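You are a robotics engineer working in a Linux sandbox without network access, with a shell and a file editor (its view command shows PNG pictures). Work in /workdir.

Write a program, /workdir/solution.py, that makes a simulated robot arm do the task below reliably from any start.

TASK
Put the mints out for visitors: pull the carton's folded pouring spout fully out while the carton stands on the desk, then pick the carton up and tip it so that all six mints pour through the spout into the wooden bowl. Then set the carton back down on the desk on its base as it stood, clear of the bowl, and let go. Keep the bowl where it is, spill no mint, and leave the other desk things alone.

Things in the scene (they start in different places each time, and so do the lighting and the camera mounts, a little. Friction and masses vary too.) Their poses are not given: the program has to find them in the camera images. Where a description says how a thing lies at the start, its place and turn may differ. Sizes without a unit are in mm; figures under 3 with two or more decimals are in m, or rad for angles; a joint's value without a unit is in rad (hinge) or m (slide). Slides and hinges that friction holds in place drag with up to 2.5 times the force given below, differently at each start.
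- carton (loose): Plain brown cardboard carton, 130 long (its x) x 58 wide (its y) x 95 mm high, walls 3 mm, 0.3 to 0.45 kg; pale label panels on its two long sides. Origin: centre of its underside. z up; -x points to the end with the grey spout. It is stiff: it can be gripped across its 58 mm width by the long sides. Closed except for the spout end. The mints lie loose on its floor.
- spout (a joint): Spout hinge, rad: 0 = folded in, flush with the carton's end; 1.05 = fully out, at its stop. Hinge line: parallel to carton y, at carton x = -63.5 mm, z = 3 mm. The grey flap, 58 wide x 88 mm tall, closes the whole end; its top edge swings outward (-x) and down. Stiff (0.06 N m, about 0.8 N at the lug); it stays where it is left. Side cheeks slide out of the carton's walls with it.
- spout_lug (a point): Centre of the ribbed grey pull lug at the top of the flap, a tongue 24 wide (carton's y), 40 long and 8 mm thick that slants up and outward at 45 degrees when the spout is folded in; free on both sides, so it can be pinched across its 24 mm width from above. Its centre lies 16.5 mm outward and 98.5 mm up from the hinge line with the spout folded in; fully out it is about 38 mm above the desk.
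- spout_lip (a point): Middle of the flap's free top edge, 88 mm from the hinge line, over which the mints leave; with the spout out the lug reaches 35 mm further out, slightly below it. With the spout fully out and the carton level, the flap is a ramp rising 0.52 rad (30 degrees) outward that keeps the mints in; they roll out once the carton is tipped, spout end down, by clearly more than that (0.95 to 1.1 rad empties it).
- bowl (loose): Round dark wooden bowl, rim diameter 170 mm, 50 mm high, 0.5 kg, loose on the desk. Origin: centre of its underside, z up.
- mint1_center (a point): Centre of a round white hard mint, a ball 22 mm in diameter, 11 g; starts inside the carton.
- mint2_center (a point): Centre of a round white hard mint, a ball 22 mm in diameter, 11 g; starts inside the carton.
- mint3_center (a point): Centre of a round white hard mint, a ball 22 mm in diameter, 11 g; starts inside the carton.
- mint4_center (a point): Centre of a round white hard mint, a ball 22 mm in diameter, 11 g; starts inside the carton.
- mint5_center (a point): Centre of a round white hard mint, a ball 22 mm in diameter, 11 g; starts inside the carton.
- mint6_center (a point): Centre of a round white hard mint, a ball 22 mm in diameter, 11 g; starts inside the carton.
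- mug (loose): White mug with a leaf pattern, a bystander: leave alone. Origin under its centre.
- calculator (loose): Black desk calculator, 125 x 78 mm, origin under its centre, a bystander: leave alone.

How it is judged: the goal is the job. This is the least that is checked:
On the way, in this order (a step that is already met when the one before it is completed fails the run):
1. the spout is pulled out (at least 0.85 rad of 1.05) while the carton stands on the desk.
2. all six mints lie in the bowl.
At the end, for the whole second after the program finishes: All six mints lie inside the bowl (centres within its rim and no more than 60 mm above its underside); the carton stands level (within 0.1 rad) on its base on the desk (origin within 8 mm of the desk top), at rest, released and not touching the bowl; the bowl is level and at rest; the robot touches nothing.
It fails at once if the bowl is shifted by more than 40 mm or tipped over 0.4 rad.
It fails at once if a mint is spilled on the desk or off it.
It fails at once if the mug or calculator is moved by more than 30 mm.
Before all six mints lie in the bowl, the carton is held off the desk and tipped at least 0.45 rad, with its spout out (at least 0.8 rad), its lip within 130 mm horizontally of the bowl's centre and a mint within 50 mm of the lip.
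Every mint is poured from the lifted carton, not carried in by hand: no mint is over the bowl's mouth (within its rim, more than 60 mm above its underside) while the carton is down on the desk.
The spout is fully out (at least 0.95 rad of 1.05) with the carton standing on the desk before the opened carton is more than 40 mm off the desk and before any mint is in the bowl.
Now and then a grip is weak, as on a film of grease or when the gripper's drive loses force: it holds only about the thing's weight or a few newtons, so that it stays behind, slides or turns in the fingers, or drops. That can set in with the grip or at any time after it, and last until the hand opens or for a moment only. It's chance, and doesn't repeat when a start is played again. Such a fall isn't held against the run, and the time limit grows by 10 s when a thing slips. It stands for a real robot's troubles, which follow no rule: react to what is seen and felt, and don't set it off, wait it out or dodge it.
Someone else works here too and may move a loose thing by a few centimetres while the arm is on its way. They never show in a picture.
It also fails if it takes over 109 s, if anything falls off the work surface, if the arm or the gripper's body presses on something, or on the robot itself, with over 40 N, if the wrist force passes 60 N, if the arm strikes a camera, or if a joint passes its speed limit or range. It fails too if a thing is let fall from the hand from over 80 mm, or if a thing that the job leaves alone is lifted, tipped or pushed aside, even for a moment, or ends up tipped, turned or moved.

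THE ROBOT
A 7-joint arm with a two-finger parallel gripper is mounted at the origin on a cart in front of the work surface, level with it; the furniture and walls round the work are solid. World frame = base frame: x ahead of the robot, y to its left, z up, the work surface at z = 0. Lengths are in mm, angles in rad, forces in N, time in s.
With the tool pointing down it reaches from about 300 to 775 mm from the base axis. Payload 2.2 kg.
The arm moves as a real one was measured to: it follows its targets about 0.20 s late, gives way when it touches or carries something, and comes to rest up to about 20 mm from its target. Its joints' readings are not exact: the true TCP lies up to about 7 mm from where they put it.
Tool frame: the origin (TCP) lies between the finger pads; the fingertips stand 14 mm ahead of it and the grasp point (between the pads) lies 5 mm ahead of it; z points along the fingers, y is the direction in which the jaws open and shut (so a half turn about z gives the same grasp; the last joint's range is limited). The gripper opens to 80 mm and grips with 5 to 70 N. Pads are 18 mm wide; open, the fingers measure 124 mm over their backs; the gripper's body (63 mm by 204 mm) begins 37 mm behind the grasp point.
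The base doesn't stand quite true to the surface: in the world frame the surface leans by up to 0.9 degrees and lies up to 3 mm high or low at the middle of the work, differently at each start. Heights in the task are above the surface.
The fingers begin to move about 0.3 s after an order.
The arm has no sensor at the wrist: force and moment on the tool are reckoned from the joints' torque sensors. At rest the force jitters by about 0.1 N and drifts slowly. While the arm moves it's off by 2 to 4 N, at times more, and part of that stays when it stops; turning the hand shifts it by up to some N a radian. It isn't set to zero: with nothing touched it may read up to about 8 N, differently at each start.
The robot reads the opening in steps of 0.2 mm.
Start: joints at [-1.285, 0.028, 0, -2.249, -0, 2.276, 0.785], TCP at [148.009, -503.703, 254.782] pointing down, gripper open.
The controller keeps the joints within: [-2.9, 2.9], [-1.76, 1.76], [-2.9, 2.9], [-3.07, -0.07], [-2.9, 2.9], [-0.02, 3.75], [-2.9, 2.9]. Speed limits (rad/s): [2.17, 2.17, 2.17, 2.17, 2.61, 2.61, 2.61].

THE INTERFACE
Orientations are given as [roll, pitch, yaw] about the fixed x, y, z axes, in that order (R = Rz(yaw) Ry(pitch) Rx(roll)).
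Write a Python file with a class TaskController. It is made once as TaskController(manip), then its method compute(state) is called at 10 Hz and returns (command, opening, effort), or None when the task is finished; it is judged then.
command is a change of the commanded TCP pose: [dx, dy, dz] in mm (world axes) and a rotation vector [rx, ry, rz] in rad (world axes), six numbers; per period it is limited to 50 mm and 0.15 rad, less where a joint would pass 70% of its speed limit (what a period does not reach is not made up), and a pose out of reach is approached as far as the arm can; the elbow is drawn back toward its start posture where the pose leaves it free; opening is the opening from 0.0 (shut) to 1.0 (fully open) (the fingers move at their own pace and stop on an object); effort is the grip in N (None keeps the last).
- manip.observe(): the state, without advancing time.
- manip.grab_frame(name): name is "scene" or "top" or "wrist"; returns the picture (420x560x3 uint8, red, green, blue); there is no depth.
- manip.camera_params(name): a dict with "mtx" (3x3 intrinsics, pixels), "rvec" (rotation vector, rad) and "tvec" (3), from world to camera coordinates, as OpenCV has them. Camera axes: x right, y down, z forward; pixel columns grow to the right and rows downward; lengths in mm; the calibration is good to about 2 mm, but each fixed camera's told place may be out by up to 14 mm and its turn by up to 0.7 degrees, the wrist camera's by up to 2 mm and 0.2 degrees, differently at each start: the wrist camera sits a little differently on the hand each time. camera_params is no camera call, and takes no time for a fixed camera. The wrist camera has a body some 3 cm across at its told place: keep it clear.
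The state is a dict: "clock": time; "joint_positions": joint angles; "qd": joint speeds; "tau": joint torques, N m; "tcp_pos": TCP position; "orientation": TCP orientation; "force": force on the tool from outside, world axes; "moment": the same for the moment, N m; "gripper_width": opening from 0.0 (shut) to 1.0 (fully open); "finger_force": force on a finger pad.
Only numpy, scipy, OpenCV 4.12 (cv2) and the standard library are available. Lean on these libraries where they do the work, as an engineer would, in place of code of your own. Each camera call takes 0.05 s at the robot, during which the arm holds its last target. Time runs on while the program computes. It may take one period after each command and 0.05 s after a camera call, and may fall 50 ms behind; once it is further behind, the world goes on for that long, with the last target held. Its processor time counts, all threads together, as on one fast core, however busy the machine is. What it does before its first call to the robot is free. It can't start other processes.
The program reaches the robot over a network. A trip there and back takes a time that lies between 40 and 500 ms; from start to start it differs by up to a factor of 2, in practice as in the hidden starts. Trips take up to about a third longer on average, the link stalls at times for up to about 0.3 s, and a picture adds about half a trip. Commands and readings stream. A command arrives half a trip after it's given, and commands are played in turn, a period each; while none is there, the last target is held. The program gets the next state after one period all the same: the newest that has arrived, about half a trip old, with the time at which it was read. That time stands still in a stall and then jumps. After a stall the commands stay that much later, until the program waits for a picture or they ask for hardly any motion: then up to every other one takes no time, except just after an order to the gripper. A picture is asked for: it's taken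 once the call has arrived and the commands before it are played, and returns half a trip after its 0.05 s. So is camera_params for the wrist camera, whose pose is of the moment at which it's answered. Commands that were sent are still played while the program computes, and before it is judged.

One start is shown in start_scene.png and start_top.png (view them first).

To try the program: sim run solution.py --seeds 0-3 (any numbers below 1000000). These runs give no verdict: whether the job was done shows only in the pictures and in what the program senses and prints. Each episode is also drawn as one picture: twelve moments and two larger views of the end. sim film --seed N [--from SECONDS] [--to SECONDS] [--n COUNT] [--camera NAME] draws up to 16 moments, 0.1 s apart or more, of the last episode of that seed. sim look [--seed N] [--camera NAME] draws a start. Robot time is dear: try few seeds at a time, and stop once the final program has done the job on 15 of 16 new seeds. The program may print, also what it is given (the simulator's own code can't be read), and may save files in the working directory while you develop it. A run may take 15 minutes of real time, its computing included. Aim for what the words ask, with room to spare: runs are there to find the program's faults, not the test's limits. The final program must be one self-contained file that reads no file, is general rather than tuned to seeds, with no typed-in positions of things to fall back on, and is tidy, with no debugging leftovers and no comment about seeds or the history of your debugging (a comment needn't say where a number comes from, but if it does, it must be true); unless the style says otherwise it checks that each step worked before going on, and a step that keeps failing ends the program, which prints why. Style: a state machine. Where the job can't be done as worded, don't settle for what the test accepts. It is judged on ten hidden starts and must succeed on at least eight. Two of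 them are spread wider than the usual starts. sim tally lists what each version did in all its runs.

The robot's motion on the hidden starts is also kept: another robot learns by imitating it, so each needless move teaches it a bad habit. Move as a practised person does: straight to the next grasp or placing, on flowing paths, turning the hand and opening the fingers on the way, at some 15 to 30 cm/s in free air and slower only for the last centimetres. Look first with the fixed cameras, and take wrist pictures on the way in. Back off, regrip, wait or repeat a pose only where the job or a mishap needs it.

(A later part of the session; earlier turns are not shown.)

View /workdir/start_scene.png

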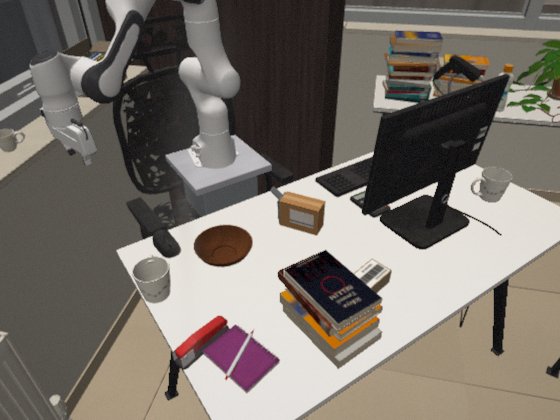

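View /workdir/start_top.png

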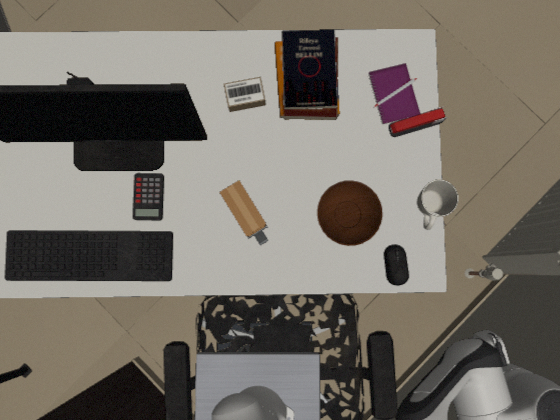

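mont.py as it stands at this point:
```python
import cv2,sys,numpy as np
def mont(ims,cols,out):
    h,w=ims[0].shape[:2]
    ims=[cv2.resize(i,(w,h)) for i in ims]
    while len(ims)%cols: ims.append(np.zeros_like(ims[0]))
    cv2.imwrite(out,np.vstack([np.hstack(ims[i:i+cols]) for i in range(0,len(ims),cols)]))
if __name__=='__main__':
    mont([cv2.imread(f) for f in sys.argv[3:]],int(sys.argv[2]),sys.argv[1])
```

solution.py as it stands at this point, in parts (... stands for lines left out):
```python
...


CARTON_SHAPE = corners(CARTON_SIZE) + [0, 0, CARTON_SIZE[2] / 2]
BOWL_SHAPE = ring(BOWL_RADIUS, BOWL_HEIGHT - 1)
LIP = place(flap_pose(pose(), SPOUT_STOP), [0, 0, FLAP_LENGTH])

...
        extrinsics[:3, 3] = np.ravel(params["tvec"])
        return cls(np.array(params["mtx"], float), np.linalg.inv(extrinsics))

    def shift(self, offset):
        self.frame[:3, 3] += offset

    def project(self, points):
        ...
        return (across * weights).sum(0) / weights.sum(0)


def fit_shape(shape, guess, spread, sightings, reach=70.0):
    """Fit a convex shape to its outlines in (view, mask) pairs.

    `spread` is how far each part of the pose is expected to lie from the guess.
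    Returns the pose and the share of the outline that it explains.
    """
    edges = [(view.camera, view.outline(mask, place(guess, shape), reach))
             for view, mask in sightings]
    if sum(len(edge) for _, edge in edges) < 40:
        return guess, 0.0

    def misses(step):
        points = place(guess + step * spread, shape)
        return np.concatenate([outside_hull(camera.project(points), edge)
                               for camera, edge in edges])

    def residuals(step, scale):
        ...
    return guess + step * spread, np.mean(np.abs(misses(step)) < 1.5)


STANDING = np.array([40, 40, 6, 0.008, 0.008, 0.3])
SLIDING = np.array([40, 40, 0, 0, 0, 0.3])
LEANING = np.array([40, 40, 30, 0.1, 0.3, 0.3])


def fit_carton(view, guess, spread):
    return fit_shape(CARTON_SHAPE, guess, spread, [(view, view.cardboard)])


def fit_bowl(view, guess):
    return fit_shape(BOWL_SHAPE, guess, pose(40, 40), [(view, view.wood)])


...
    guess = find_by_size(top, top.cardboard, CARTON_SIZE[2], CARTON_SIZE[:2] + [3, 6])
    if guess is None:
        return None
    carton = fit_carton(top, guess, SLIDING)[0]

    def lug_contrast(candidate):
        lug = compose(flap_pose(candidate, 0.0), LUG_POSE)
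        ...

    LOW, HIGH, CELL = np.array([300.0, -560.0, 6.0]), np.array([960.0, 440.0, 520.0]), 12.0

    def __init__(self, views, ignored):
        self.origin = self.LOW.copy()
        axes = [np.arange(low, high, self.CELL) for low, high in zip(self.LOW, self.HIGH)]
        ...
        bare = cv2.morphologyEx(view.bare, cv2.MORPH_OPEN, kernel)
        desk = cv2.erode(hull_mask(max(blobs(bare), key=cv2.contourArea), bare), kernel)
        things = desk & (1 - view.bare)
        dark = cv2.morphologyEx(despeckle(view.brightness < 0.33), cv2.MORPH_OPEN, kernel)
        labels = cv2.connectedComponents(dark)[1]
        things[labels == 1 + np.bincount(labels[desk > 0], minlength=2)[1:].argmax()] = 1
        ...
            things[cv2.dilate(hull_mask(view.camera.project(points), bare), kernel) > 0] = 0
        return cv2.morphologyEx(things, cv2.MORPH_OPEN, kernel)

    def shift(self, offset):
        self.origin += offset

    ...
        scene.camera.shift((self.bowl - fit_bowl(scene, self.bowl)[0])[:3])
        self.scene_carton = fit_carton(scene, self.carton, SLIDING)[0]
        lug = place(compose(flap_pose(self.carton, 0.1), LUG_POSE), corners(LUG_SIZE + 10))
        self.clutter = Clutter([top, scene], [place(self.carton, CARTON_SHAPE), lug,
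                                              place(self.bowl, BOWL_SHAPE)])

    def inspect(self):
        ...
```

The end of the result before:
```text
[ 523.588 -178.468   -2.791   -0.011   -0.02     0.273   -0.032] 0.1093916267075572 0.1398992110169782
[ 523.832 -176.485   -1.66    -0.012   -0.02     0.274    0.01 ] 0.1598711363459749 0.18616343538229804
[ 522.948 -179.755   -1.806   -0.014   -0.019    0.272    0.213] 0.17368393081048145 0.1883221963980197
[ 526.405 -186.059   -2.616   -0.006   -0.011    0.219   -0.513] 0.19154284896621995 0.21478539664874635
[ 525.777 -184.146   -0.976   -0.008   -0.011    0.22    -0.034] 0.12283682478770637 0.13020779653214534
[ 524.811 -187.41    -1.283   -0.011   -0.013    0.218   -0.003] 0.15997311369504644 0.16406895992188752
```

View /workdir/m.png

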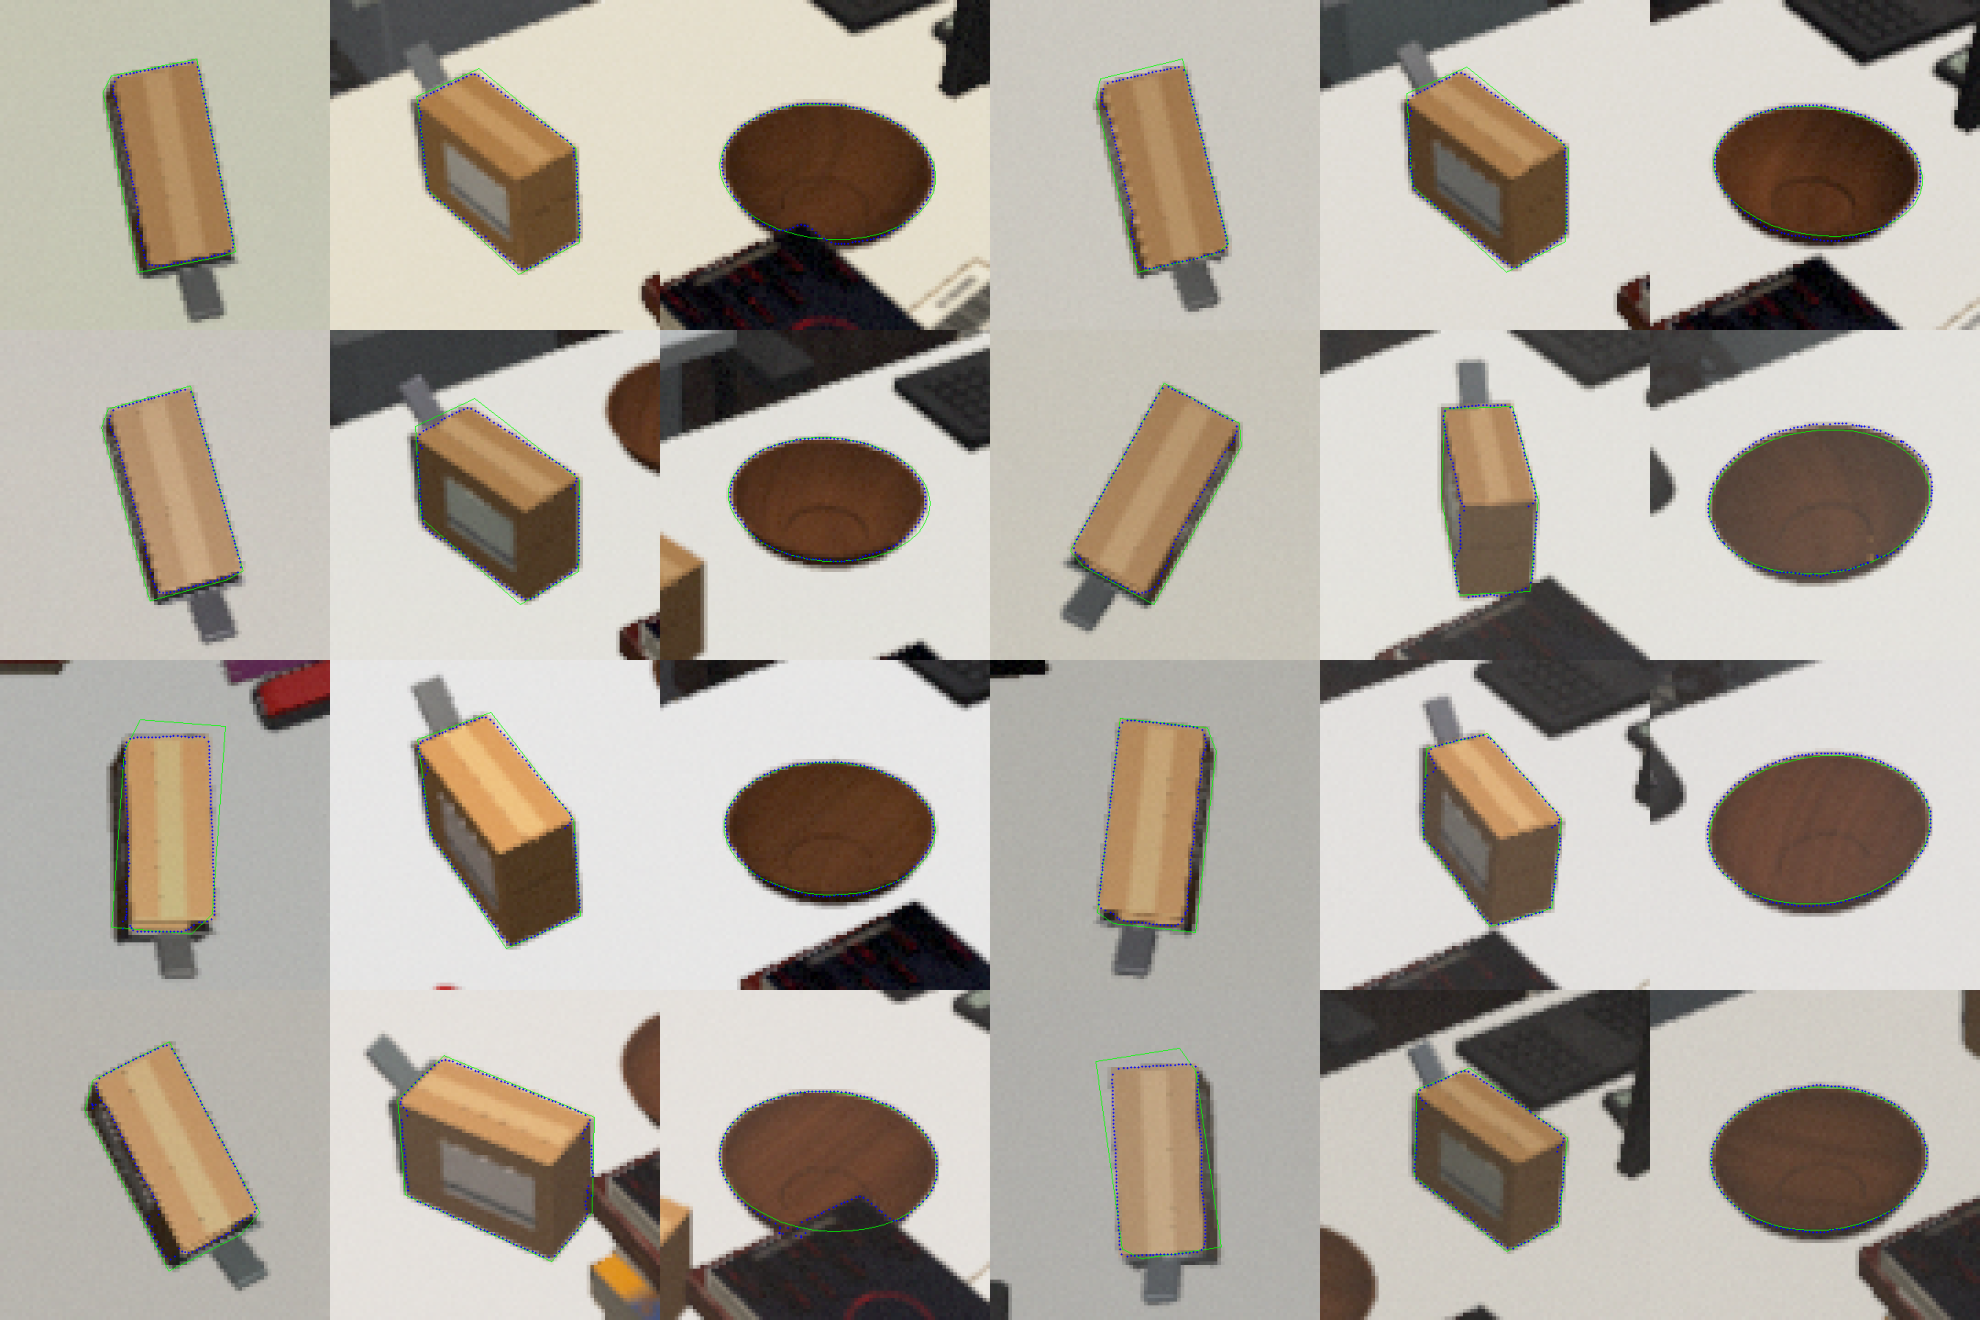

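```bash
cd /workdir; python3 - <<'E'
s=open('solution.py').read()
def rep(a,b):
    global s
    assert s.count(a)==1,a
    s=s.replace(a,b)
rep("210.4","205.6")
rep("    carton = fit_carton(top, guess, SLIDING)[0]\n","    carton = fit_shape(LID_SHAPE, guess, SLIDING, top, top.cardboard)[0]\n")
rep("BOWL_SHAPE = ring","LID_SHAPE = CARTON_SHAPE[CARTON_SHAPE[:, 2] > 0]\nBOWL_SHAPE = ring")
rep("6, 0.008, 0.008","6, 0.015, 0.015")
rep("def fit_shape(shape, guess, spread, sightings, reach=70.0):","def fit_shape(shape, guess, spread, view, mask):")
rep("to its outlines in (view, mask) pairs.","to its outline in one of the view's masks.")
rep('''    edges = [(view.camera, view.outline(mask, place(guess, shape), reach))
             for view, mask in sightings]
    if sum(len(edge) for _, edge in edges) < 40:''','''    edge = view.outline(mask, place(guess, shape), reach=70.0)
    if len(edge) < 40:''')
rep('''        points = place(guess + step * spread, shape)
        return np.concatenate([outside_hull(camera.project(points), edge)
                               for camera, edge in edges])''','''        return outside_hull(view.camera.project(place(guess + step * spread, shape)), edge)''')
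rep("[(view, view.cardboard)]","view, view.cardboard");rep("[(view, view.wood)]","view, view.wood")
a=s.index("    def __init__(self, views, ignored)");b=s.index("    def shift(self, offset):\n        self.origin")
s=s[:a]+'''    def __init__(self, top, scene, ignored):
        self.origin = self.LOW.copy()
        axes = [np.arange(low, high, self.CELL) for low, high in zip(self.LOW, self.HIGH)]
        cells = np.stack(np.meshgrid(*axes, indexing="ij"), -1)
        filled = sample(self.silhouettes(top, ignored, 1), top.camera.project(cells), 0) > 0
        filled[filled] = sample(self.silhouettes(scene, ignored, 30),
                                scene.camera.project(cells[filled]), 0)
        # Parts that float are chance crossings of two silhouettes, save the monitor's screen.
        parts = ndimage.label(filled)[0]
        real = np.r_[parts[:, :, :4].ravel(), np.bincount(parts[filled]).argmax()]
        filled &= np.isin(parts, real)
        self.field = self.CELL * (ndimage.distance_transform_edt(~filled) - 0.5)

    @staticmethod
    def silhouettes(view, ignored, border):
        """Whatever hides the desk or `border` pixels around it, and the tall dark monitor."""
        kernel = np.ones((5, 5), np.uint8)
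        bare = cv2.morphologyEx(view.bare, cv2.MORPH_OPEN, kernel)
        labels, stats = cv2.connectedComponentsWithStats(bare)[1:3]
        bare = np.uint8(labels == 1 + stats[1:, cv2.CC_STAT_AREA].argmax())
        desk = hull_mask(blobs(bare)[0], bare)
        things = cv2.dilate(desk, np.ones((2 * border - 1,) * 2, np.uint8)) & (1 - bare)
        dark = cv2.morphologyEx(despeckle(view.brightness < 0.4), cv2.MORPH_OPEN, kernel)
        labels = cv2.connectedComponents(dark)[1]
        things[labels == 1 + np.bincount(labels[desk > 0], minlength=2)[1:].argmax()] = 1
        for points in ignored:
            things[cv2.dilate(hull_mask(view.camera.project(points), bare), kernel) > 0] = 0
        return cv2.morphologyEx(things, cv2.MORPH_OPEN, kernel)

'''+s[b:]
rep("0.4), cv2.MORPH_OPEN","0.33), cv2.MORPH_OPEN")
rep('''Clutter([top, scene], [place(self.carton, CARTON_SHAPE), lug,
                                              place''','''Clutter(top, scene, [place(self.carton, CARTON_SHAPE), lug,
                                            place''')
open('solution.py','w').write(s)
E
cat > wrap.txt <<'E'

import pickle, time
np.set_printoptions(precision=2, suppress=True, linewidth=200)
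_Base = TaskController
_fit = fit_shape
def fit_shape(shape, guess, spread, view, mask):
    p, q = _fit(shape, guess, spread, view, mask)
    if VERBOSE: print('     fit', len(shape), int(view.camera.intrinsics[0,0]), p, 'd', (p-guess)[[0,1,2,4,5]], '%.2f' % q)
    return p, q
class _M:
    def __init__(s, m): s.m = m
    def __getattr__(s, n): return getattr(s.m, n)
    def grab_frame(s, n):
        s.last = s.m.grab_frame(n); return s.last
class TaskController(_Base):
    def __init__(s, m):
        s.log, s.fr, s.name = [], [], 'survey'
        super().__init__(_M(m))
    def look(s, n):
        v = super().look(n); s.fr.append((n, s.name, s.arm.clock, s.manip.last, v.camera.intrinsics, v.camera.frame.copy(), s.arm.hand, s.carton, None if s.bowl is None else s.bowl.copy(), s.grip)); return v
    def compute(s, st):
        r = super().compute(st)
        r = INJECT(s, r)
        a = s.arm
        s.log.append((s.name, a.clock, a.hand, a.target, a.trim.copy(), a.force, a.width, a.squeeze, a.joints, np.array(st['moment'])))
        if r is None or len(s.log) % 40 == 0 and SAVE_OFTEN:
            s.fn = getattr(s, 'fn', '/workdir/d/r_%d.pkl' % time.time_ns())
            with open(s.fn, 'ab') as f: pickle.dump((s.log[getattr(s,'nl',0):], s.fr), f)
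            if not hasattr(s,'nl'): print('LOG', s.fn)
            s.nl = len(s.log); s.fr = []
        return r
def _w(n):
    def f(s):
        s.name = n; t = s.arm.clock
        r = yield from getattr(_Base, n)(s)
        x = {'inspect': lambda: 'carton %s spout %.3f' % (s.carton, s.spout), 'grasp': lambda: 'grip %s yaw %.2f bowl %s' % (s.grip, s.pour_yaw, s.bowl[:3]), 'pinch': lambda: 'pitch %.2f %s' % (s.arm.target[4], s.last_pitch)}.get(n, lambda: '')()
        print('%5.1f %-8s w %.1f %s' % (s.arm.clock, n, s.arm.width, x))
        return r
    return f
for _n in 'inspect pinch pull grasp carry pour set_down recover verify'.split(): setattr(TaskController, _n, _w(_n))
SAVE_OFTEN = True
def INJECT(s, r): return r
E
cat > go.sh <<'E'
#!/bin/bash
# go.sh seeds [verbose] [extra file]
cd /workdir; (cat solution.py wrap.txt; echo "VERBOSE=${2:-0}"; [ -n "$3" ] && cat $3) > dev.py
sim run dev.py --seeds $1 > out.txt 2>&1
awk '/^seed [0-9]+:/{s=$2+0} /LOG/{system("mv " $2 " d/s" s ".pkl"); next} !/printed:/{print}' out.txt
E
chmod +x go.sh
cat > show.py <<'E'
import pickle,sys,numpy as np,cv2
from mont import mont
np.set_printoptions(precision=2,suppress=True,linewidth=220)
def load(s):
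    L,F=[],[]
    with open('d/s%s.pkl'%s,'rb') as f:
        while 1:
            try: l,r=pickle.load(f)
            except EOFError: return L,F
            L+=l;F+=r
if __name__=='__main__':
    L,F=load(sys.argv[1])
    mont([cv2.putText(f[3][...,::-1].copy(),'%s %.1f'%(f[1],f[2]),(5,20),0,.7,(0,255,0),2) for f in F[2:]],4,'m.png')
    if len(sys.argv)>2:
        for l in L[::int(sys.argv[4])]:
            if float(sys.argv[2])<=l[1]<=float(sys.argv[3]): print('%-8s %.1f'%l[:2],l[3][:3].round(),l[3][4:],'e',(l[2]-l[3])[:3].round(1),(l[2]-l[3])[3:],'tr',l[4][:3].round(),'F',l[5].round(1),'w %.1f %.0f'%l[6:8],l[8][3:])
E
./go.sh 3 1; python3 show.py 3 3 60 3
```

View /workdir/m.png

```text
seed 3: ran (35.68 s, 0.2 s of it while the program computed)
  peaks (forces smoothed over 0.04 s; joint_speed as a share of its limit): {'wrist_N': 10.89, 'joint_speed': 0.69}
         fit 4 536 [ 519.12 -183.69    0.      0.      0.      0.25] d [ 1.27 -1.7   0.    0.    0.  ] 1.00
         fit 40 536 [501.35  25.26   0.     0.     0.     0.  ] d [0.01 0.85 0.   0.   0.  ] 1.00
         fit 40 436 [517.47  23.51   0.     0.     0.     0.  ] d [16.12 -1.75  0.    0.    0.  ] 0.96
         fit 8 436 [ 513.53 -178.07    0.      0.      0.      0.18] d [-5.59  5.62  0.    0.   -0.07] 0.85
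         fit 8 465 [ 523.75 -177.12   -2.22   -0.01   -0.02    0.27] d [ 4.63  6.57 -2.22 -0.02  0.02] 1.00
         fit 8 436 [ 513.78 -178.17    0.      0.      0.      0.18] d [-9.97 -1.04  0.    0.   -0.1 ] 0.85
      4.6 inspect  w 79.9 carton [ 523.75 -177.12   -2.22   -0.01   -0.02    0.27] spout 0.105
         fit 8 465 [ 524.15 -175.52   -1.53   -0.01   -0.02    0.27] d [ 0.4   1.61  0.69 -0.    0.  ] 1.00
      7.5 pinch    w 23.7 pitch 0.30 0.1499999999999999
     10.8 pull     w 37.7 
         fit 8 465 [ 525.19 -178.59   -2.02   -0.01   -0.02    0.28] d [ 1.04 -3.07 -0.49 -0.02  0.  ] 1.00
     13.2 inspect  w 45.9 carton [ 525.19 -178.59   -2.02   -0.01   -0.02    0.28] spout 1.045
     17.9 grasp    w 57.0 grip [-2.31 -0.   82.99 -0.    0.43 -0.  ] yaw -0.80 bowl [505.73  31.92  -2.22]
         fit 40 436 [502.26  28.17  -2.22   0.     0.     0.  ] d [-3.47 -3.75  0.    0.    0.  ] 0.52
     21.4 carry    w 57.0 
     26.1 pour     w 57.0 
     31.0 set_down w 71.0 
         fit 8 465 [ 524.03 -176.01   -2.74   -0.01   -0.02    0.28] d [-1.16  2.58 -0.72 -0.02  0.01] 1.00
     33.1 inspect  w 79.9 carton [ 524.03 -176.01   -2.74   -0.01   -0.02    0.28] spout 1.050
    Done.
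     34.2 verify   w 79.9 
seed 3 drawn, picture: /workdir/pics/film_11_3.png
1 run
inspect  3.1 [ 449. -213.  189.] [0.14 0.17] e [-104.5  -98.2   24. ] [ 0.01 -0.04 -0.54] tr [1. 2. 0.] F [-0.7  0.5 -0.8] w 79.9 0 [-2.41 -0.02  2.29  0.44]
inspect  3.4 [ 465. -198.  185.] [0.15 0.25] e [-71.4 -54.7  17. ] [ 0.01 -0.03 -0.34] tr [ 2.  2. -0.] F [ 0.6 -0.6  0.4] w 79.9 0 [-2.4  -0.07  2.3   0.37]
pinch    4.7 [ 464. -197.  182.] [0.16 0.25] e [-2.6  4.2  2.5] [ 0.01 -0.02 -0.01] tr [ 3.  1. -0.] F [-2.   0.3  1.1] w 79.9 0 [-2.29 -0.16  2.3   0.28]
pinch    5.0 [ 450. -199.  159.] [0.22 0.26] e [11.5  6.  26. ] [ 0.01 -0.08 -0.02] tr [ 4. -0. -0.] F [-1.7  0.5  0.9] w 79.9 0 [-2.29 -0.16  2.3   0.28]
pinch    5.3 [ 435. -201.  126.] [0.29 0.27] e [25.9  6.4 56.3] [ 0.   -0.14 -0.02] tr [ 5. -1. -1.] F [-0.3  0.6  0.5] w 74.6 0 [-2.29 -0.17  2.3   0.28]
pinch    5.6 [ 432. -202.  108.] [0.3  0.27] e [19.2  1.8 53.4] [ 0.   -0.1   0.01] tr [ 4. -1. -2.] F [-0.1 -0.2  0.3] w 50.7 0 [-2.29 -0.22  2.3   0.28]
pinch    5.9 [ 432. -202.  104.] [0.3  0.27] e [ 4.4 -0.8 23.7] [ 0.01 -0.02  0.02] tr [ 4. -1. -3.] F [-1.6  0.6 -0.6] w 50.0 0 [-2.29 -0.29  2.3   0.32]
pinch    6.2 [ 432. -202.  104.] [0.3  0.27] e [-1.6  0.1  5.3] [0.02 0.01 0.02] tr [ 4. -1. -4.] F [-1.1 -0.5  1.9] w 50.0 0 [-2.29 -0.3   2.31  0.33]
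pinch    7.0 [ 432. -202.  104.] [0.3  0.27] e [-1.4 -0.8 -0.8] [0.   0.01 0.01] tr [ 4. -1. -4.] F [-1.5  0.4  1.6] w 50.0 0 [-2.29 -0.3   2.32  0.35]
pinch    7.3 [ 432. -202.  104.] [0.3  0.27] e [-1.4 -0.8 -0.8] [0.   0.01 0.01] tr [ 4. -1. -4.] F [-2.6  0.6  1.3] w 27.8 0 [-2.29 -0.3   2.33  0.35]
pull     7.7 [ 429. -202.  103.] [0.27 0.27] e [ 1.9 -0.2  0.6] [0.   0.04 0.01] tr [ 4. -0. -4.] F [-1.7  0.2  3.4] w 23.7 12 [-2.29 -0.3   2.33  0.35]
pull     8.0 [ 415. -205.   96.] [0.19 0.27] e [15.7  2.8  7.5] [-0.    0.13  0.01] tr [ 5. -0. -4.] F [-2.  1.  5.] w 23.7 12 [-2.29 -0.3   2.33  0.35]
pull     8.2 [ 399. -209.   85.] [0.15 0.27] e [31.5  6.3 18.2] [-0.01  0.15  0.01] tr [ 4.  0. -4.] F [-3.   2.5  7.9] w 23.7 12 [-2.31 -0.3   2.35  0.35]
pull     8.6 [ 386. -213.   71.] [0.15 0.27] e [35.8  7.9 28.1] [-0.02  0.07 -0.  ] tr [ 2.  0. -5.] F [-3.8  2.5  9.6] w 23.7 12 [-2.38 -0.26  2.48  0.31]
pull     8.8 [ 376. -216.   55.] [0.15 0.27] e [28.6  6.4 33.2] [-0.02  0.02 -0.01] tr [ 0. -0. -6.] F [-2.1  1.4  4.6] w 23.7 12 [-2.46 -0.24  2.58  0.27]
pull     9.2 [ 369. -219.   38.] [0.15 0.27] e [20.1  5.5 35.9] [-0.01 -0.   -0.01] tr [-1. -0. -7.] F [-2.1 -0.4  3.2] w 23.7 12 [-2.51 -0.24  2.66  0.25]
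pull     9.4 [ 366. -220.   30.] [0.15 0.27] e [10.   3.7 26.2] [-0.01 -0.01 -0.01] tr [-2. -0. -8.] F [-1.9  0.1  2.8] w 23.7 12 [-2.53 -0.24  2.72  0.23]
pull     9.8 [ 366. -220.   30.] [0.15 0.27] e [1.8 1.9 8.6] [-0.   -0.01 -0.01] tr [-2. -1. -9.] F [-0.5 -0.2  2.5] w 23.7 12 [-2.54 -0.24  2.78  0.22]
pull     10.0 [ 366. -220.   30.] [0.15 0.27] e [-1.5  1.3 -1.7] [ 0.   -0.01 -0.01] tr [-2. -1. -9.] F [0.  1.7 3.4] w 23.7 12 [-2.54 -0.24  2.81  0.22]
pull     10.3 [ 366. -220.   30.] [0.15 0.27] e [-1.7  1.  -2.2] [ 0.   -0.01 -0.01] tr [-2. -1. -9.] F [0.6 1.1 2.7] w 23.7 12 [-2.54 -0.24  2.81  0.21]
pull     10.6 [ 366. -220.   30.] [0.15 0.27] e [-2.2  0.5 -2.6] [ 0.   -0.01 -0.  ] tr [-2. -1. -9.] F [-1.   0.5  0.1] w 27.8 0 [-2.54 -0.24  2.81  0.21]
inspect  10.9 [ 366. -220.   39.] [0.15 0.27] e [ -5.6  -1.1 -14.2] [ 0.01 -0.01 -0.01] tr [-0. -1. -8.] F [-0.9  0.6  0.8] w 45.9 0 [-2.54 -0.24  2.81  0.2 ]
inspect  11.2 [ 367. -219.   75.] [0.15 0.27] e [ -6.1  -0.8 -50.6] [ 0.01 -0.01 -0.01] tr [ 2. -0. -6.] F [-0.6  0.1  0.8] w 45.9 0 [-2.54 -0.23  2.81  0.2 ]
inspect  11.6 [ 391. -212.  121.] [0.15 0.27] e [-27.9  -8.3 -94.3] [ 0.01 -0.01 -0.  ] tr [ 2. -0. -5.] F [-0.6 -0.3 -0.4] w 45.9 0 [-2.54 -0.23  2.81  0.2 ]
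inspect  11.8 [ 444. -196.  165.] [0.14 0.27] e [ -74.1  -28.3 -107. ] [ 0.  0. -0.] tr [ 2.  0. -3.] F [-0.1  0.2 -0.9] w 45.9 0 [-2.54 -0.21  2.73  0.18]
inspect  12.1 [ 467. -189.  182.] [0.13 0.27] e [-75.7 -29.7 -73.8] [-0.  0.  0.] tr [ 2.  1. -2.] F [-1.5  0.4 -0.6] w 45.9 0 [-2.51 -0.18  2.59  0.18]
inspect  12.4 [ 468. -189.  183.] [0.13 0.27] e [-26.4 -11.1 -24.9] [-0.01 -0.01  0.02] tr [ 3.  1. -2.] F [-0.1  0.7 -0.1] w 45.9 0 [-2.39 -0.15  2.44  0.2 ]
grasp    13.3 [ 470. -188.  180.] [0.14 0.27] e [-4.8 -3.5 -1. ] [-0.01 -0.02  0.02] tr [ 3.  1. -1.] F [-1.6  0.6 -0. ] w 45.9 0 [-2.32 -0.14  2.37  0.22]
grasp    13.6 [ 488. -185.  160.] [0.24 0.27] e [-23.4  -6.8  19. ] [-0.01 -0.12  0.02] tr [ 4.  2. -1.] F [-1.3  0.7 -0.1] w 45.9 0 [-2.32 -0.14  2.37  0.22]
grasp    13.9 [ 513. -181.  127.] [0.37 0.27] e [-47.3  -9.7  52.1] [-0.01 -0.24  0.01] tr [ 5.  3. -0.] F [-1.1  0.6  1.1] w 52.2 0 [-2.31 -0.14  2.35  0.23]
grasp    14.2 [ 519. -180.   97.] [0.4  0.27] e [-38.6  -2.1  68.2] [ 0.01 -0.18  0.  ] tr [ 6.  3. -1.] F [-1.  -0.7  0.5] w 78.7 0 [-2.2  -0.16  2.24  0.29]
grasp    14.5 [ 519. -180.   84.] [0.4  0.27] e [-12.1   6.2  46.6] [ 0.02 -0.07  0.  ] tr [ 8.  2. -3.] F [-0.9  0.3  1. ] w 79.9 0 [-2.04 -0.2   2.13  0.36]
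grasp    14.8 [ 519. -180.   83.] [0.4  0.27] e [-1.   5.9 12.5] [ 0.03 -0.02  0.  ] tr [ 9.  0. -4.] F [ 0.2 -0.6  0.4] w 79.9 0 [-1.95 -0.21  2.12  0.38]
grasp    15.1 [ 519. -180.   83.] [0.4  0.27] e [ 1.3  3.2 -0.7] [ 0.03 -0.    0.  ] tr [ 9. -1. -4.] F [-0.2 -1.3  0. ] w 79.9 0 [-1.93 -0.21  2.12  0.38]
grasp    15.4 [ 519. -180.   83.] [0.4  0.27] e [ 3.2  1.5 -3.1] [ 0.02  0.   -0.  ] tr [ 8. -1. -3.] F [-0.1 -0.5  0.6] w 79.9 0 [-1.91 -0.21  2.12  0.38]
grasp    15.7 [ 519. -180.   83.] [0.4  0.27] e [ 3.3  0.3 -2.8] [ 0.01  0.   -0.  ] tr [ 7. -2. -2.] F [ 1.2 -0.1  0.4] w 79.9 0 [-1.91 -0.21  2.12  0.38]
grasp    16.0 [ 519. -180.   83.] [0.4  0.27] e [ 3.2 -0.5 -2.4] [ 0.01  0.01 -0.  ] tr [ 6. -1. -1.] F [ 0.5 -0.6  0.8] w 79.9 0 [-1.91 -0.21  2.12  0.38]
grasp    16.3 [ 519. -180.   83.] [0.4  0.27] e [ 3.2 -1.  -2.2] [ 0.    0.01 -0.  ] tr [ 5. -1. -1.] F [-0.  -0.4  1.2] w 79.9 0 [-1.91 -0.21  2.12  0.38]
grasp    16.6 [ 519. -180.   83.] [0.4  0.27] e [ 3.2 -1.4 -1.9] [-0.    0.01 -0.  ] tr [ 5. -1. -1.] F [-0.8 -0.4  0.6] w 79.9 0 [-1.91 -0.21  2.12  0.38]
grasp    16.9 [ 519. -180.   83.] [0.4  0.27] e [ 3.1 -1.7 -1.8] [-0.    0.01 -0.  ] tr [ 5. -1. -1.] F [-1.6  0.1  0.2] w 79.9 0 [-1.91 -0.21  2.12  0.38]
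grasp    17.2 [ 519. -180.   83.] [0.4  0.27] e [ 3.1 -1.9 -1.6] [-0.    0.01 -0.  ] tr [ 5. -1. -1.] F [-0.8  0.7  0.9] w 66.9 0 [-1.91 -0.21  2.12  0.38]
carry    18.1 [ 519. -180.   91.] [0.41 0.28] e [  2.8  -1.5 -10.2] [-0.01  0.01 -0.  ] tr [ 4. -1. -0.] F [-0.9  1.4 -0.8] w 57.0 60 [-1.91 -0.21  2.12  0.38]
carry    18.3 [ 521. -179.  127.] [0.42 0.27] e [  0.7  -1.9 -46.1] [-0.01 -0.   -0.  ] tr [ 3. -0.  1.] F [-0.6  1.4 -0.7] w 57.0 60 [-1.91 -0.21  2.12  0.38]
carry    18.6 [ 530. -171.  157.] [0.42 0.19] e [ -7.2 -10.7 -75.5] [-0.02  0.    0.08] tr [ 2. -0.  2.] F [-0.1  1.3 -3.9] w 57.0 60 [-1.91 -0.21  2.12  0.38]
carry    18.9 [ 548. -148.  163.] [ 0.38 -0.04] e [-23.4 -33.7 -54.7] [-0.02  0.05  0.3 ] tr [2. 0. 4.] F [ 0.5 -0.1 -4.3] w 57.0 60 [-1.91 -0.21  2.07  0.38]
carry    19.2 [ 567. -123.  164.] [ 0.33 -0.29] e [-36.  -50.9 -16.7] [-0.02  0.08  0.48] tr [2. 1. 5.] F [-1.2 -0.6 -1.9] w 57.0 60 [-1.88 -0.17  1.98  0.42]
carry    19.6 [587. -99. 165.] [ 0.28 -0.54] e [-41.9 -53.   -7.8] [-0.02  0.09  0.51] tr [2. 2. 6.] F [ 0.1 -0.2 -3.3] w 57.0 60 [-1.85 -0.07  1.96  0.59]
carry    19.8 [603. -78. 166.] [ 0.25 -0.74] e [-42.8 -49.   -3.2] [-0.02  0.09  0.48] tr [3. 3. 6.] F [ 0.2 -0.7 -2.2] w 57.0 60 [-1.82  0.03  1.96  0.8 ]
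carry    20.1 [607. -73. 167.] [ 0.23 -0.8 ] e [-27.9 -28.5  -0.7] [-0.03  0.06  0.27] tr [5. 4. 6.] F [-0.3 -0.6 -3.2] w 57.0 60 [-1.81  0.12  1.99  1.05]
pour     21.5 [607. -72. 167.] [ 0.23 -0.8 ] e [-5.1 -0.9 -0.4] [-0.04  0.01 -0.01] tr [6. 4. 6.] F [ 0.3  0.1 -3.6] w 57.0 60 [-1.8   0.17  2.07  1.35]
pour     21.8 [604. -69. 168.] [ 0.17 -0.8 ] e [-2.  -4.1 -1.6] [-0.04  0.07 -0.01] tr [8. 4. 6.] F [ 0.3 -0.1 -3.5] w 57.0 60 [-1.8   0.17  2.07  1.35]
pour     22.1 [599. -64. 170.] [ 0.08 -0.8 ] e [ 6.  -7.9 -3.3] [-0.03  0.15 -0.01] tr [9. 4. 6.] F [-0.1  0.4 -4.6] w 57.0 60 [-1.8   0.17  2.08  1.35]
pour     22.4 [594. -59. 172.] [-0.01 -0.8 ] e [ 19.2 -10.   -8.5] [-0.    0.19 -0.01] tr [7. 4. 7.] F [ 0.2  0.4 -2.6] w 57.0 60 [-1.82  0.16  2.15  1.36]
pour     22.7 [588. -52. 176.] [-0.1 -0.8] e [ 24.7 -13.  -14.5] [ 0.01  0.2  -0.01] tr [4. 5. 9.] F [-0.  -0.2 -3.7] w 57.0 60 [-1.89  0.12  2.26  1.4 ]
pour     23.0 [580. -45. 182.] [-0.19 -0.8 ] e [ 26.1 -12.9 -16.6] [ 0.01  0.2  -0.01] tr [ 1.  5. 11.] F [ 1.5 -0.2 -3.5] w 57.0 60 [-1.99  0.04  2.38  1.47]
pour     23.3 [572. -37. 188.] [-0.28 -0.8 ] e [ 24.3 -13.7 -17.5] [ 0.    0.19 -0.  ] tr [-2.  5. 13.] F [ 1.9  0.2 -4.6] w 57.0 60 [-2.08 -0.06  2.48  1.56]
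pour     23.6 [565. -29. 194.] [-0.37 -0.8 ] e [ 21.3 -14.2 -15.8] [-0.01  0.18  0.  ] tr [-4.  5. 14.] F [ 0.7 -0.3 -4.6] w 57.0 60 [-2.17 -0.2   2.57  1.69]
pour     23.9 [557. -21. 200.] [-0.46 -0.8 ] e [ 17.4 -14.6 -13. ] [-0.02  0.17  0.01] tr [-5.  5. 14.] F [ 0.3 -0.3 -3. ] w 57.0 60 [-2.25 -0.38  2.64  1.87]
pour     24.2 [549. -13. 207.] [-0.55 -0.8 ] e [ 14.7 -15.1 -11.2] [-0.02  0.16  0.01] tr [-5.  5. 15.] F [-0.1 -0.6 -3.4] w 57.0 60 [-2.31 -0.59  2.68  2.06]
pour     24.5 [542.  -6. 212.] [-0.63 -0.8 ] e [ 11.9 -14.3 -10.2] [-0.02  0.15  0.01] tr [-5.  5. 15.] F [ 1. -1. -4.] w 57.0 60 [-2.35 -0.81  2.69  2.27]
pour     24.8 [539.  -3. 215.] [-0.66 -0.8 ] e [ 6.9 -8.5 -7. ] [-0.01  0.1   0.01] tr [-5.  5. 15.] F [ 0.4 -0.7 -3.9] w 57.0 60 [-2.38 -1.02  2.69  2.48]
set_down 26.1 [540.  -3. 215.] [-0.66 -0.8 ] e [-4.5  1.9  1.2] [ 0.02 -0.01 -0.  ] tr [-4.  5. 15.] F [ 0.9  0.1 -4. ] w 57.0 60 [-2.42 -1.25  2.65  2.71]
set_down 26.4 [548. -12. 209.] [-0.56 -0.8 ] e [-12.9  10.5   6.4] [ 0.02 -0.11 -0.  ] tr [-3.  5. 14.] F [ 0.6  0.1 -4. ] w 57.0 60 [-2.42 -1.25  2.65  2.71]
set_down 26.7 [568. -32. 197.] [-0.33 -0.8 ] e [-33.2  31.4  18.8] [ 0.02 -0.35 -0.  ] tr [-1.  4. 14.] F [ 0.4  0.2 -3.7] w 57.0 60 [-2.42 -1.25  2.65  2.71]
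set_down 27.0 [588. -53. 184.] [-0.07 -0.8 ] e [-54.1  46.8  30.7] [ 0.01 -0.5  -0.03] tr [ 0.  3. 13.] F [ 0.   1.5 -3.6] w 57.0 60 [-2.42 -1.03  2.66  2.52]
set_down 27.3 [600. -71. 171.] [ 0.16 -0.77] e [-50.3  41.1  37.8] [ 0.01 -0.52 -0.07] tr [ 1.  3. 12.] F [ 0.6  0.1 -3.3] w 57.0 60 [-2.36 -0.53  2.67  2.04]
set_down 27.6 [591. -93. 166.] [ 0.27 -0.6 ] e [-21.6  38.7  28.7] [ 0.   -0.39 -0.24] tr [ 3.  2. 11.] F [ 0.7 -0.4 -3.6] w 57.0 60 [-2.19 -0.1   2.49  1.62]
set_down 27.9 [ 572. -117.  164.] [ 0.32 -0.35] e [11.4 45.5 16. ] [-0.01 -0.22 -0.44] tr [4. 2. 9.] F [ 0.5  1.2 -2.2] w 57.0 60 [-2.    0.08  2.26  1.38]
set_down 28.2 [ 552. -142.  163.] [ 0.37 -0.1 ] e [29.3 48.6  6.7] [-0.01 -0.14 -0.52] tr [6. 2. 8.] F [ 0.2 -0.8 -3.1] w 57.0 60 [-1.89  0.1   2.11  1.16]
set_down 28.5 [ 533. -166.  160.] [0.41 0.14] e [34.4 50.3  7. ] [ 0.01 -0.13 -0.52] tr [6. 1. 8.] F [ 0.7  0.2 -1.9] w 57.0 60 [-1.86  0.06  2.02  0.91]
set_down 28.8 [ 523. -178.  137.] [0.43 0.27] e [28.5 39.1 28.6] [ 0.02 -0.1  -0.4 ] tr [6. 0. 8.] F [ 0.7  0.7 -2.8] w 57.0 60 [-1.85 -0.03  1.97  0.69]
set_down 29.1 [ 522. -179.  103.] [0.42 0.27] e [16.9 15.4 60.3] [ 0.02 -0.05 -0.16] tr [ 5. -1.  7.] F [-0.2  0.8 -2.1] w 57.0 60 [-1.86 -0.14  1.95  0.49]
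set_down 29.4 [ 521. -179.   84.] [0.42 0.27] e [ 4.7  5.  59.6] [ 0.03 -0.01 -0.03] tr [ 4. -1.  6.] F [ 0.5  0.6 -0.8] w 57.0 60 [-1.89 -0.2   1.98  0.39]
set_down 29.7 [ 521. -179.   78.] [0.42 0.27] e [ 0.   2.8 30.6] [ 0.03 -0.01  0.  ] tr [ 4. -2.  3.] F [ 0.8  0.5 -0.7] w 57.0 60 [-1.91 -0.21  2.05  0.38]
set_down 30.0 [ 521. -179.   78.] [0.42 0.27] e [-1.3  1.1  9.1] [ 0.03 -0.01  0.01] tr [ 4. -2.  2.] F [ 0.4  0.2 -2.3] w 57.0 60 [-1.91 -0.22  2.09  0.38]
set_down 30.3 [ 521. -179.   78.] [0.42 0.27] e [-1.   1.2  3.7] [ 0.03 -0.    0.01] tr [ 4. -3.  1.] F [-1.3 -0.2 -1. ] w 57.0 60 [-1.91 -0.22  2.1   0.38]
set_down 30.6 [ 521. -179.   78.] [0.42 0.27] e [-0.6  1.   3.5] [ 0.02 -0.    0.01] tr [ 4. -3.  1.] F [-1.6  0.4 -0.6] w 57.0 60 [-1.91 -0.22  2.11  0.38]
set_down 30.9 [ 521. -179.   78.] [0.42 0.27] e [-0.1  0.7  3.5] [ 0.01 -0.    0.01] tr [ 4. -3.  1.] F [-1.1  0.4  0.9] w 61.8 0 [-1.91 -0.22  2.11  0.38]
inspect  31.2 [ 521. -179.   87.] [0.42 0.27] e [ 0.2 -1.  -4.8] [ 0.01 -0.    0.01] tr [ 4. -2.  0.] F [0.1 0.3 1. ] w 79.9 0 [-1.91 -0.22  2.11  0.38]
inspect  31.5 [ 513. -181.  125.] [0.37 0.27] e [  8.6   1.  -42.8] [0.   0.04 0.01] tr [ 4. -2. -0.] F [-0.1  0.4  0.5] w 79.9 0 [-1.91 -0.22  2.11  0.38]
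inspect  31.8 [ 481. -190.  169.] [0.2  0.28] e [ 40.9   9.1 -85.9] [-0.    0.22  0.01] tr [ 4. -2.  0.] F [-0.9 -0.5 -0.1] w 79.9 0 [-1.91 -0.22  2.11  0.38]
inspect  32.1 [ 469. -193.  182.] [0.13 0.28] e [ 55.3   6.6 -67.4] [-0.02  0.24  0.01] tr [ 3. -2.  1.] F [-0.3 -0.2 -0.3] w 79.9 0 [-1.94 -0.22  2.12  0.36]
inspect  32.4 [ 469. -193.  182.] [0.13 0.28] e [ 31.1  -4.5 -18.3] [-0.02  0.1   0.01] tr [ 3. -1.  2.] F [-1.5 -0.5  0.5] w 79.9 0 [-2.12 -0.17  2.23  0.28]
verify   34.2 [ 469. -193.  182.] [0.13 0.28] e [ 1.2 -4.1 -0.3] [-0.01  0.02  0.01] tr [ 3. -1.  2.] F [0.4 1.  0.9] w 79.9 0 [-2.27 -0.13  2.31  0.23]
```

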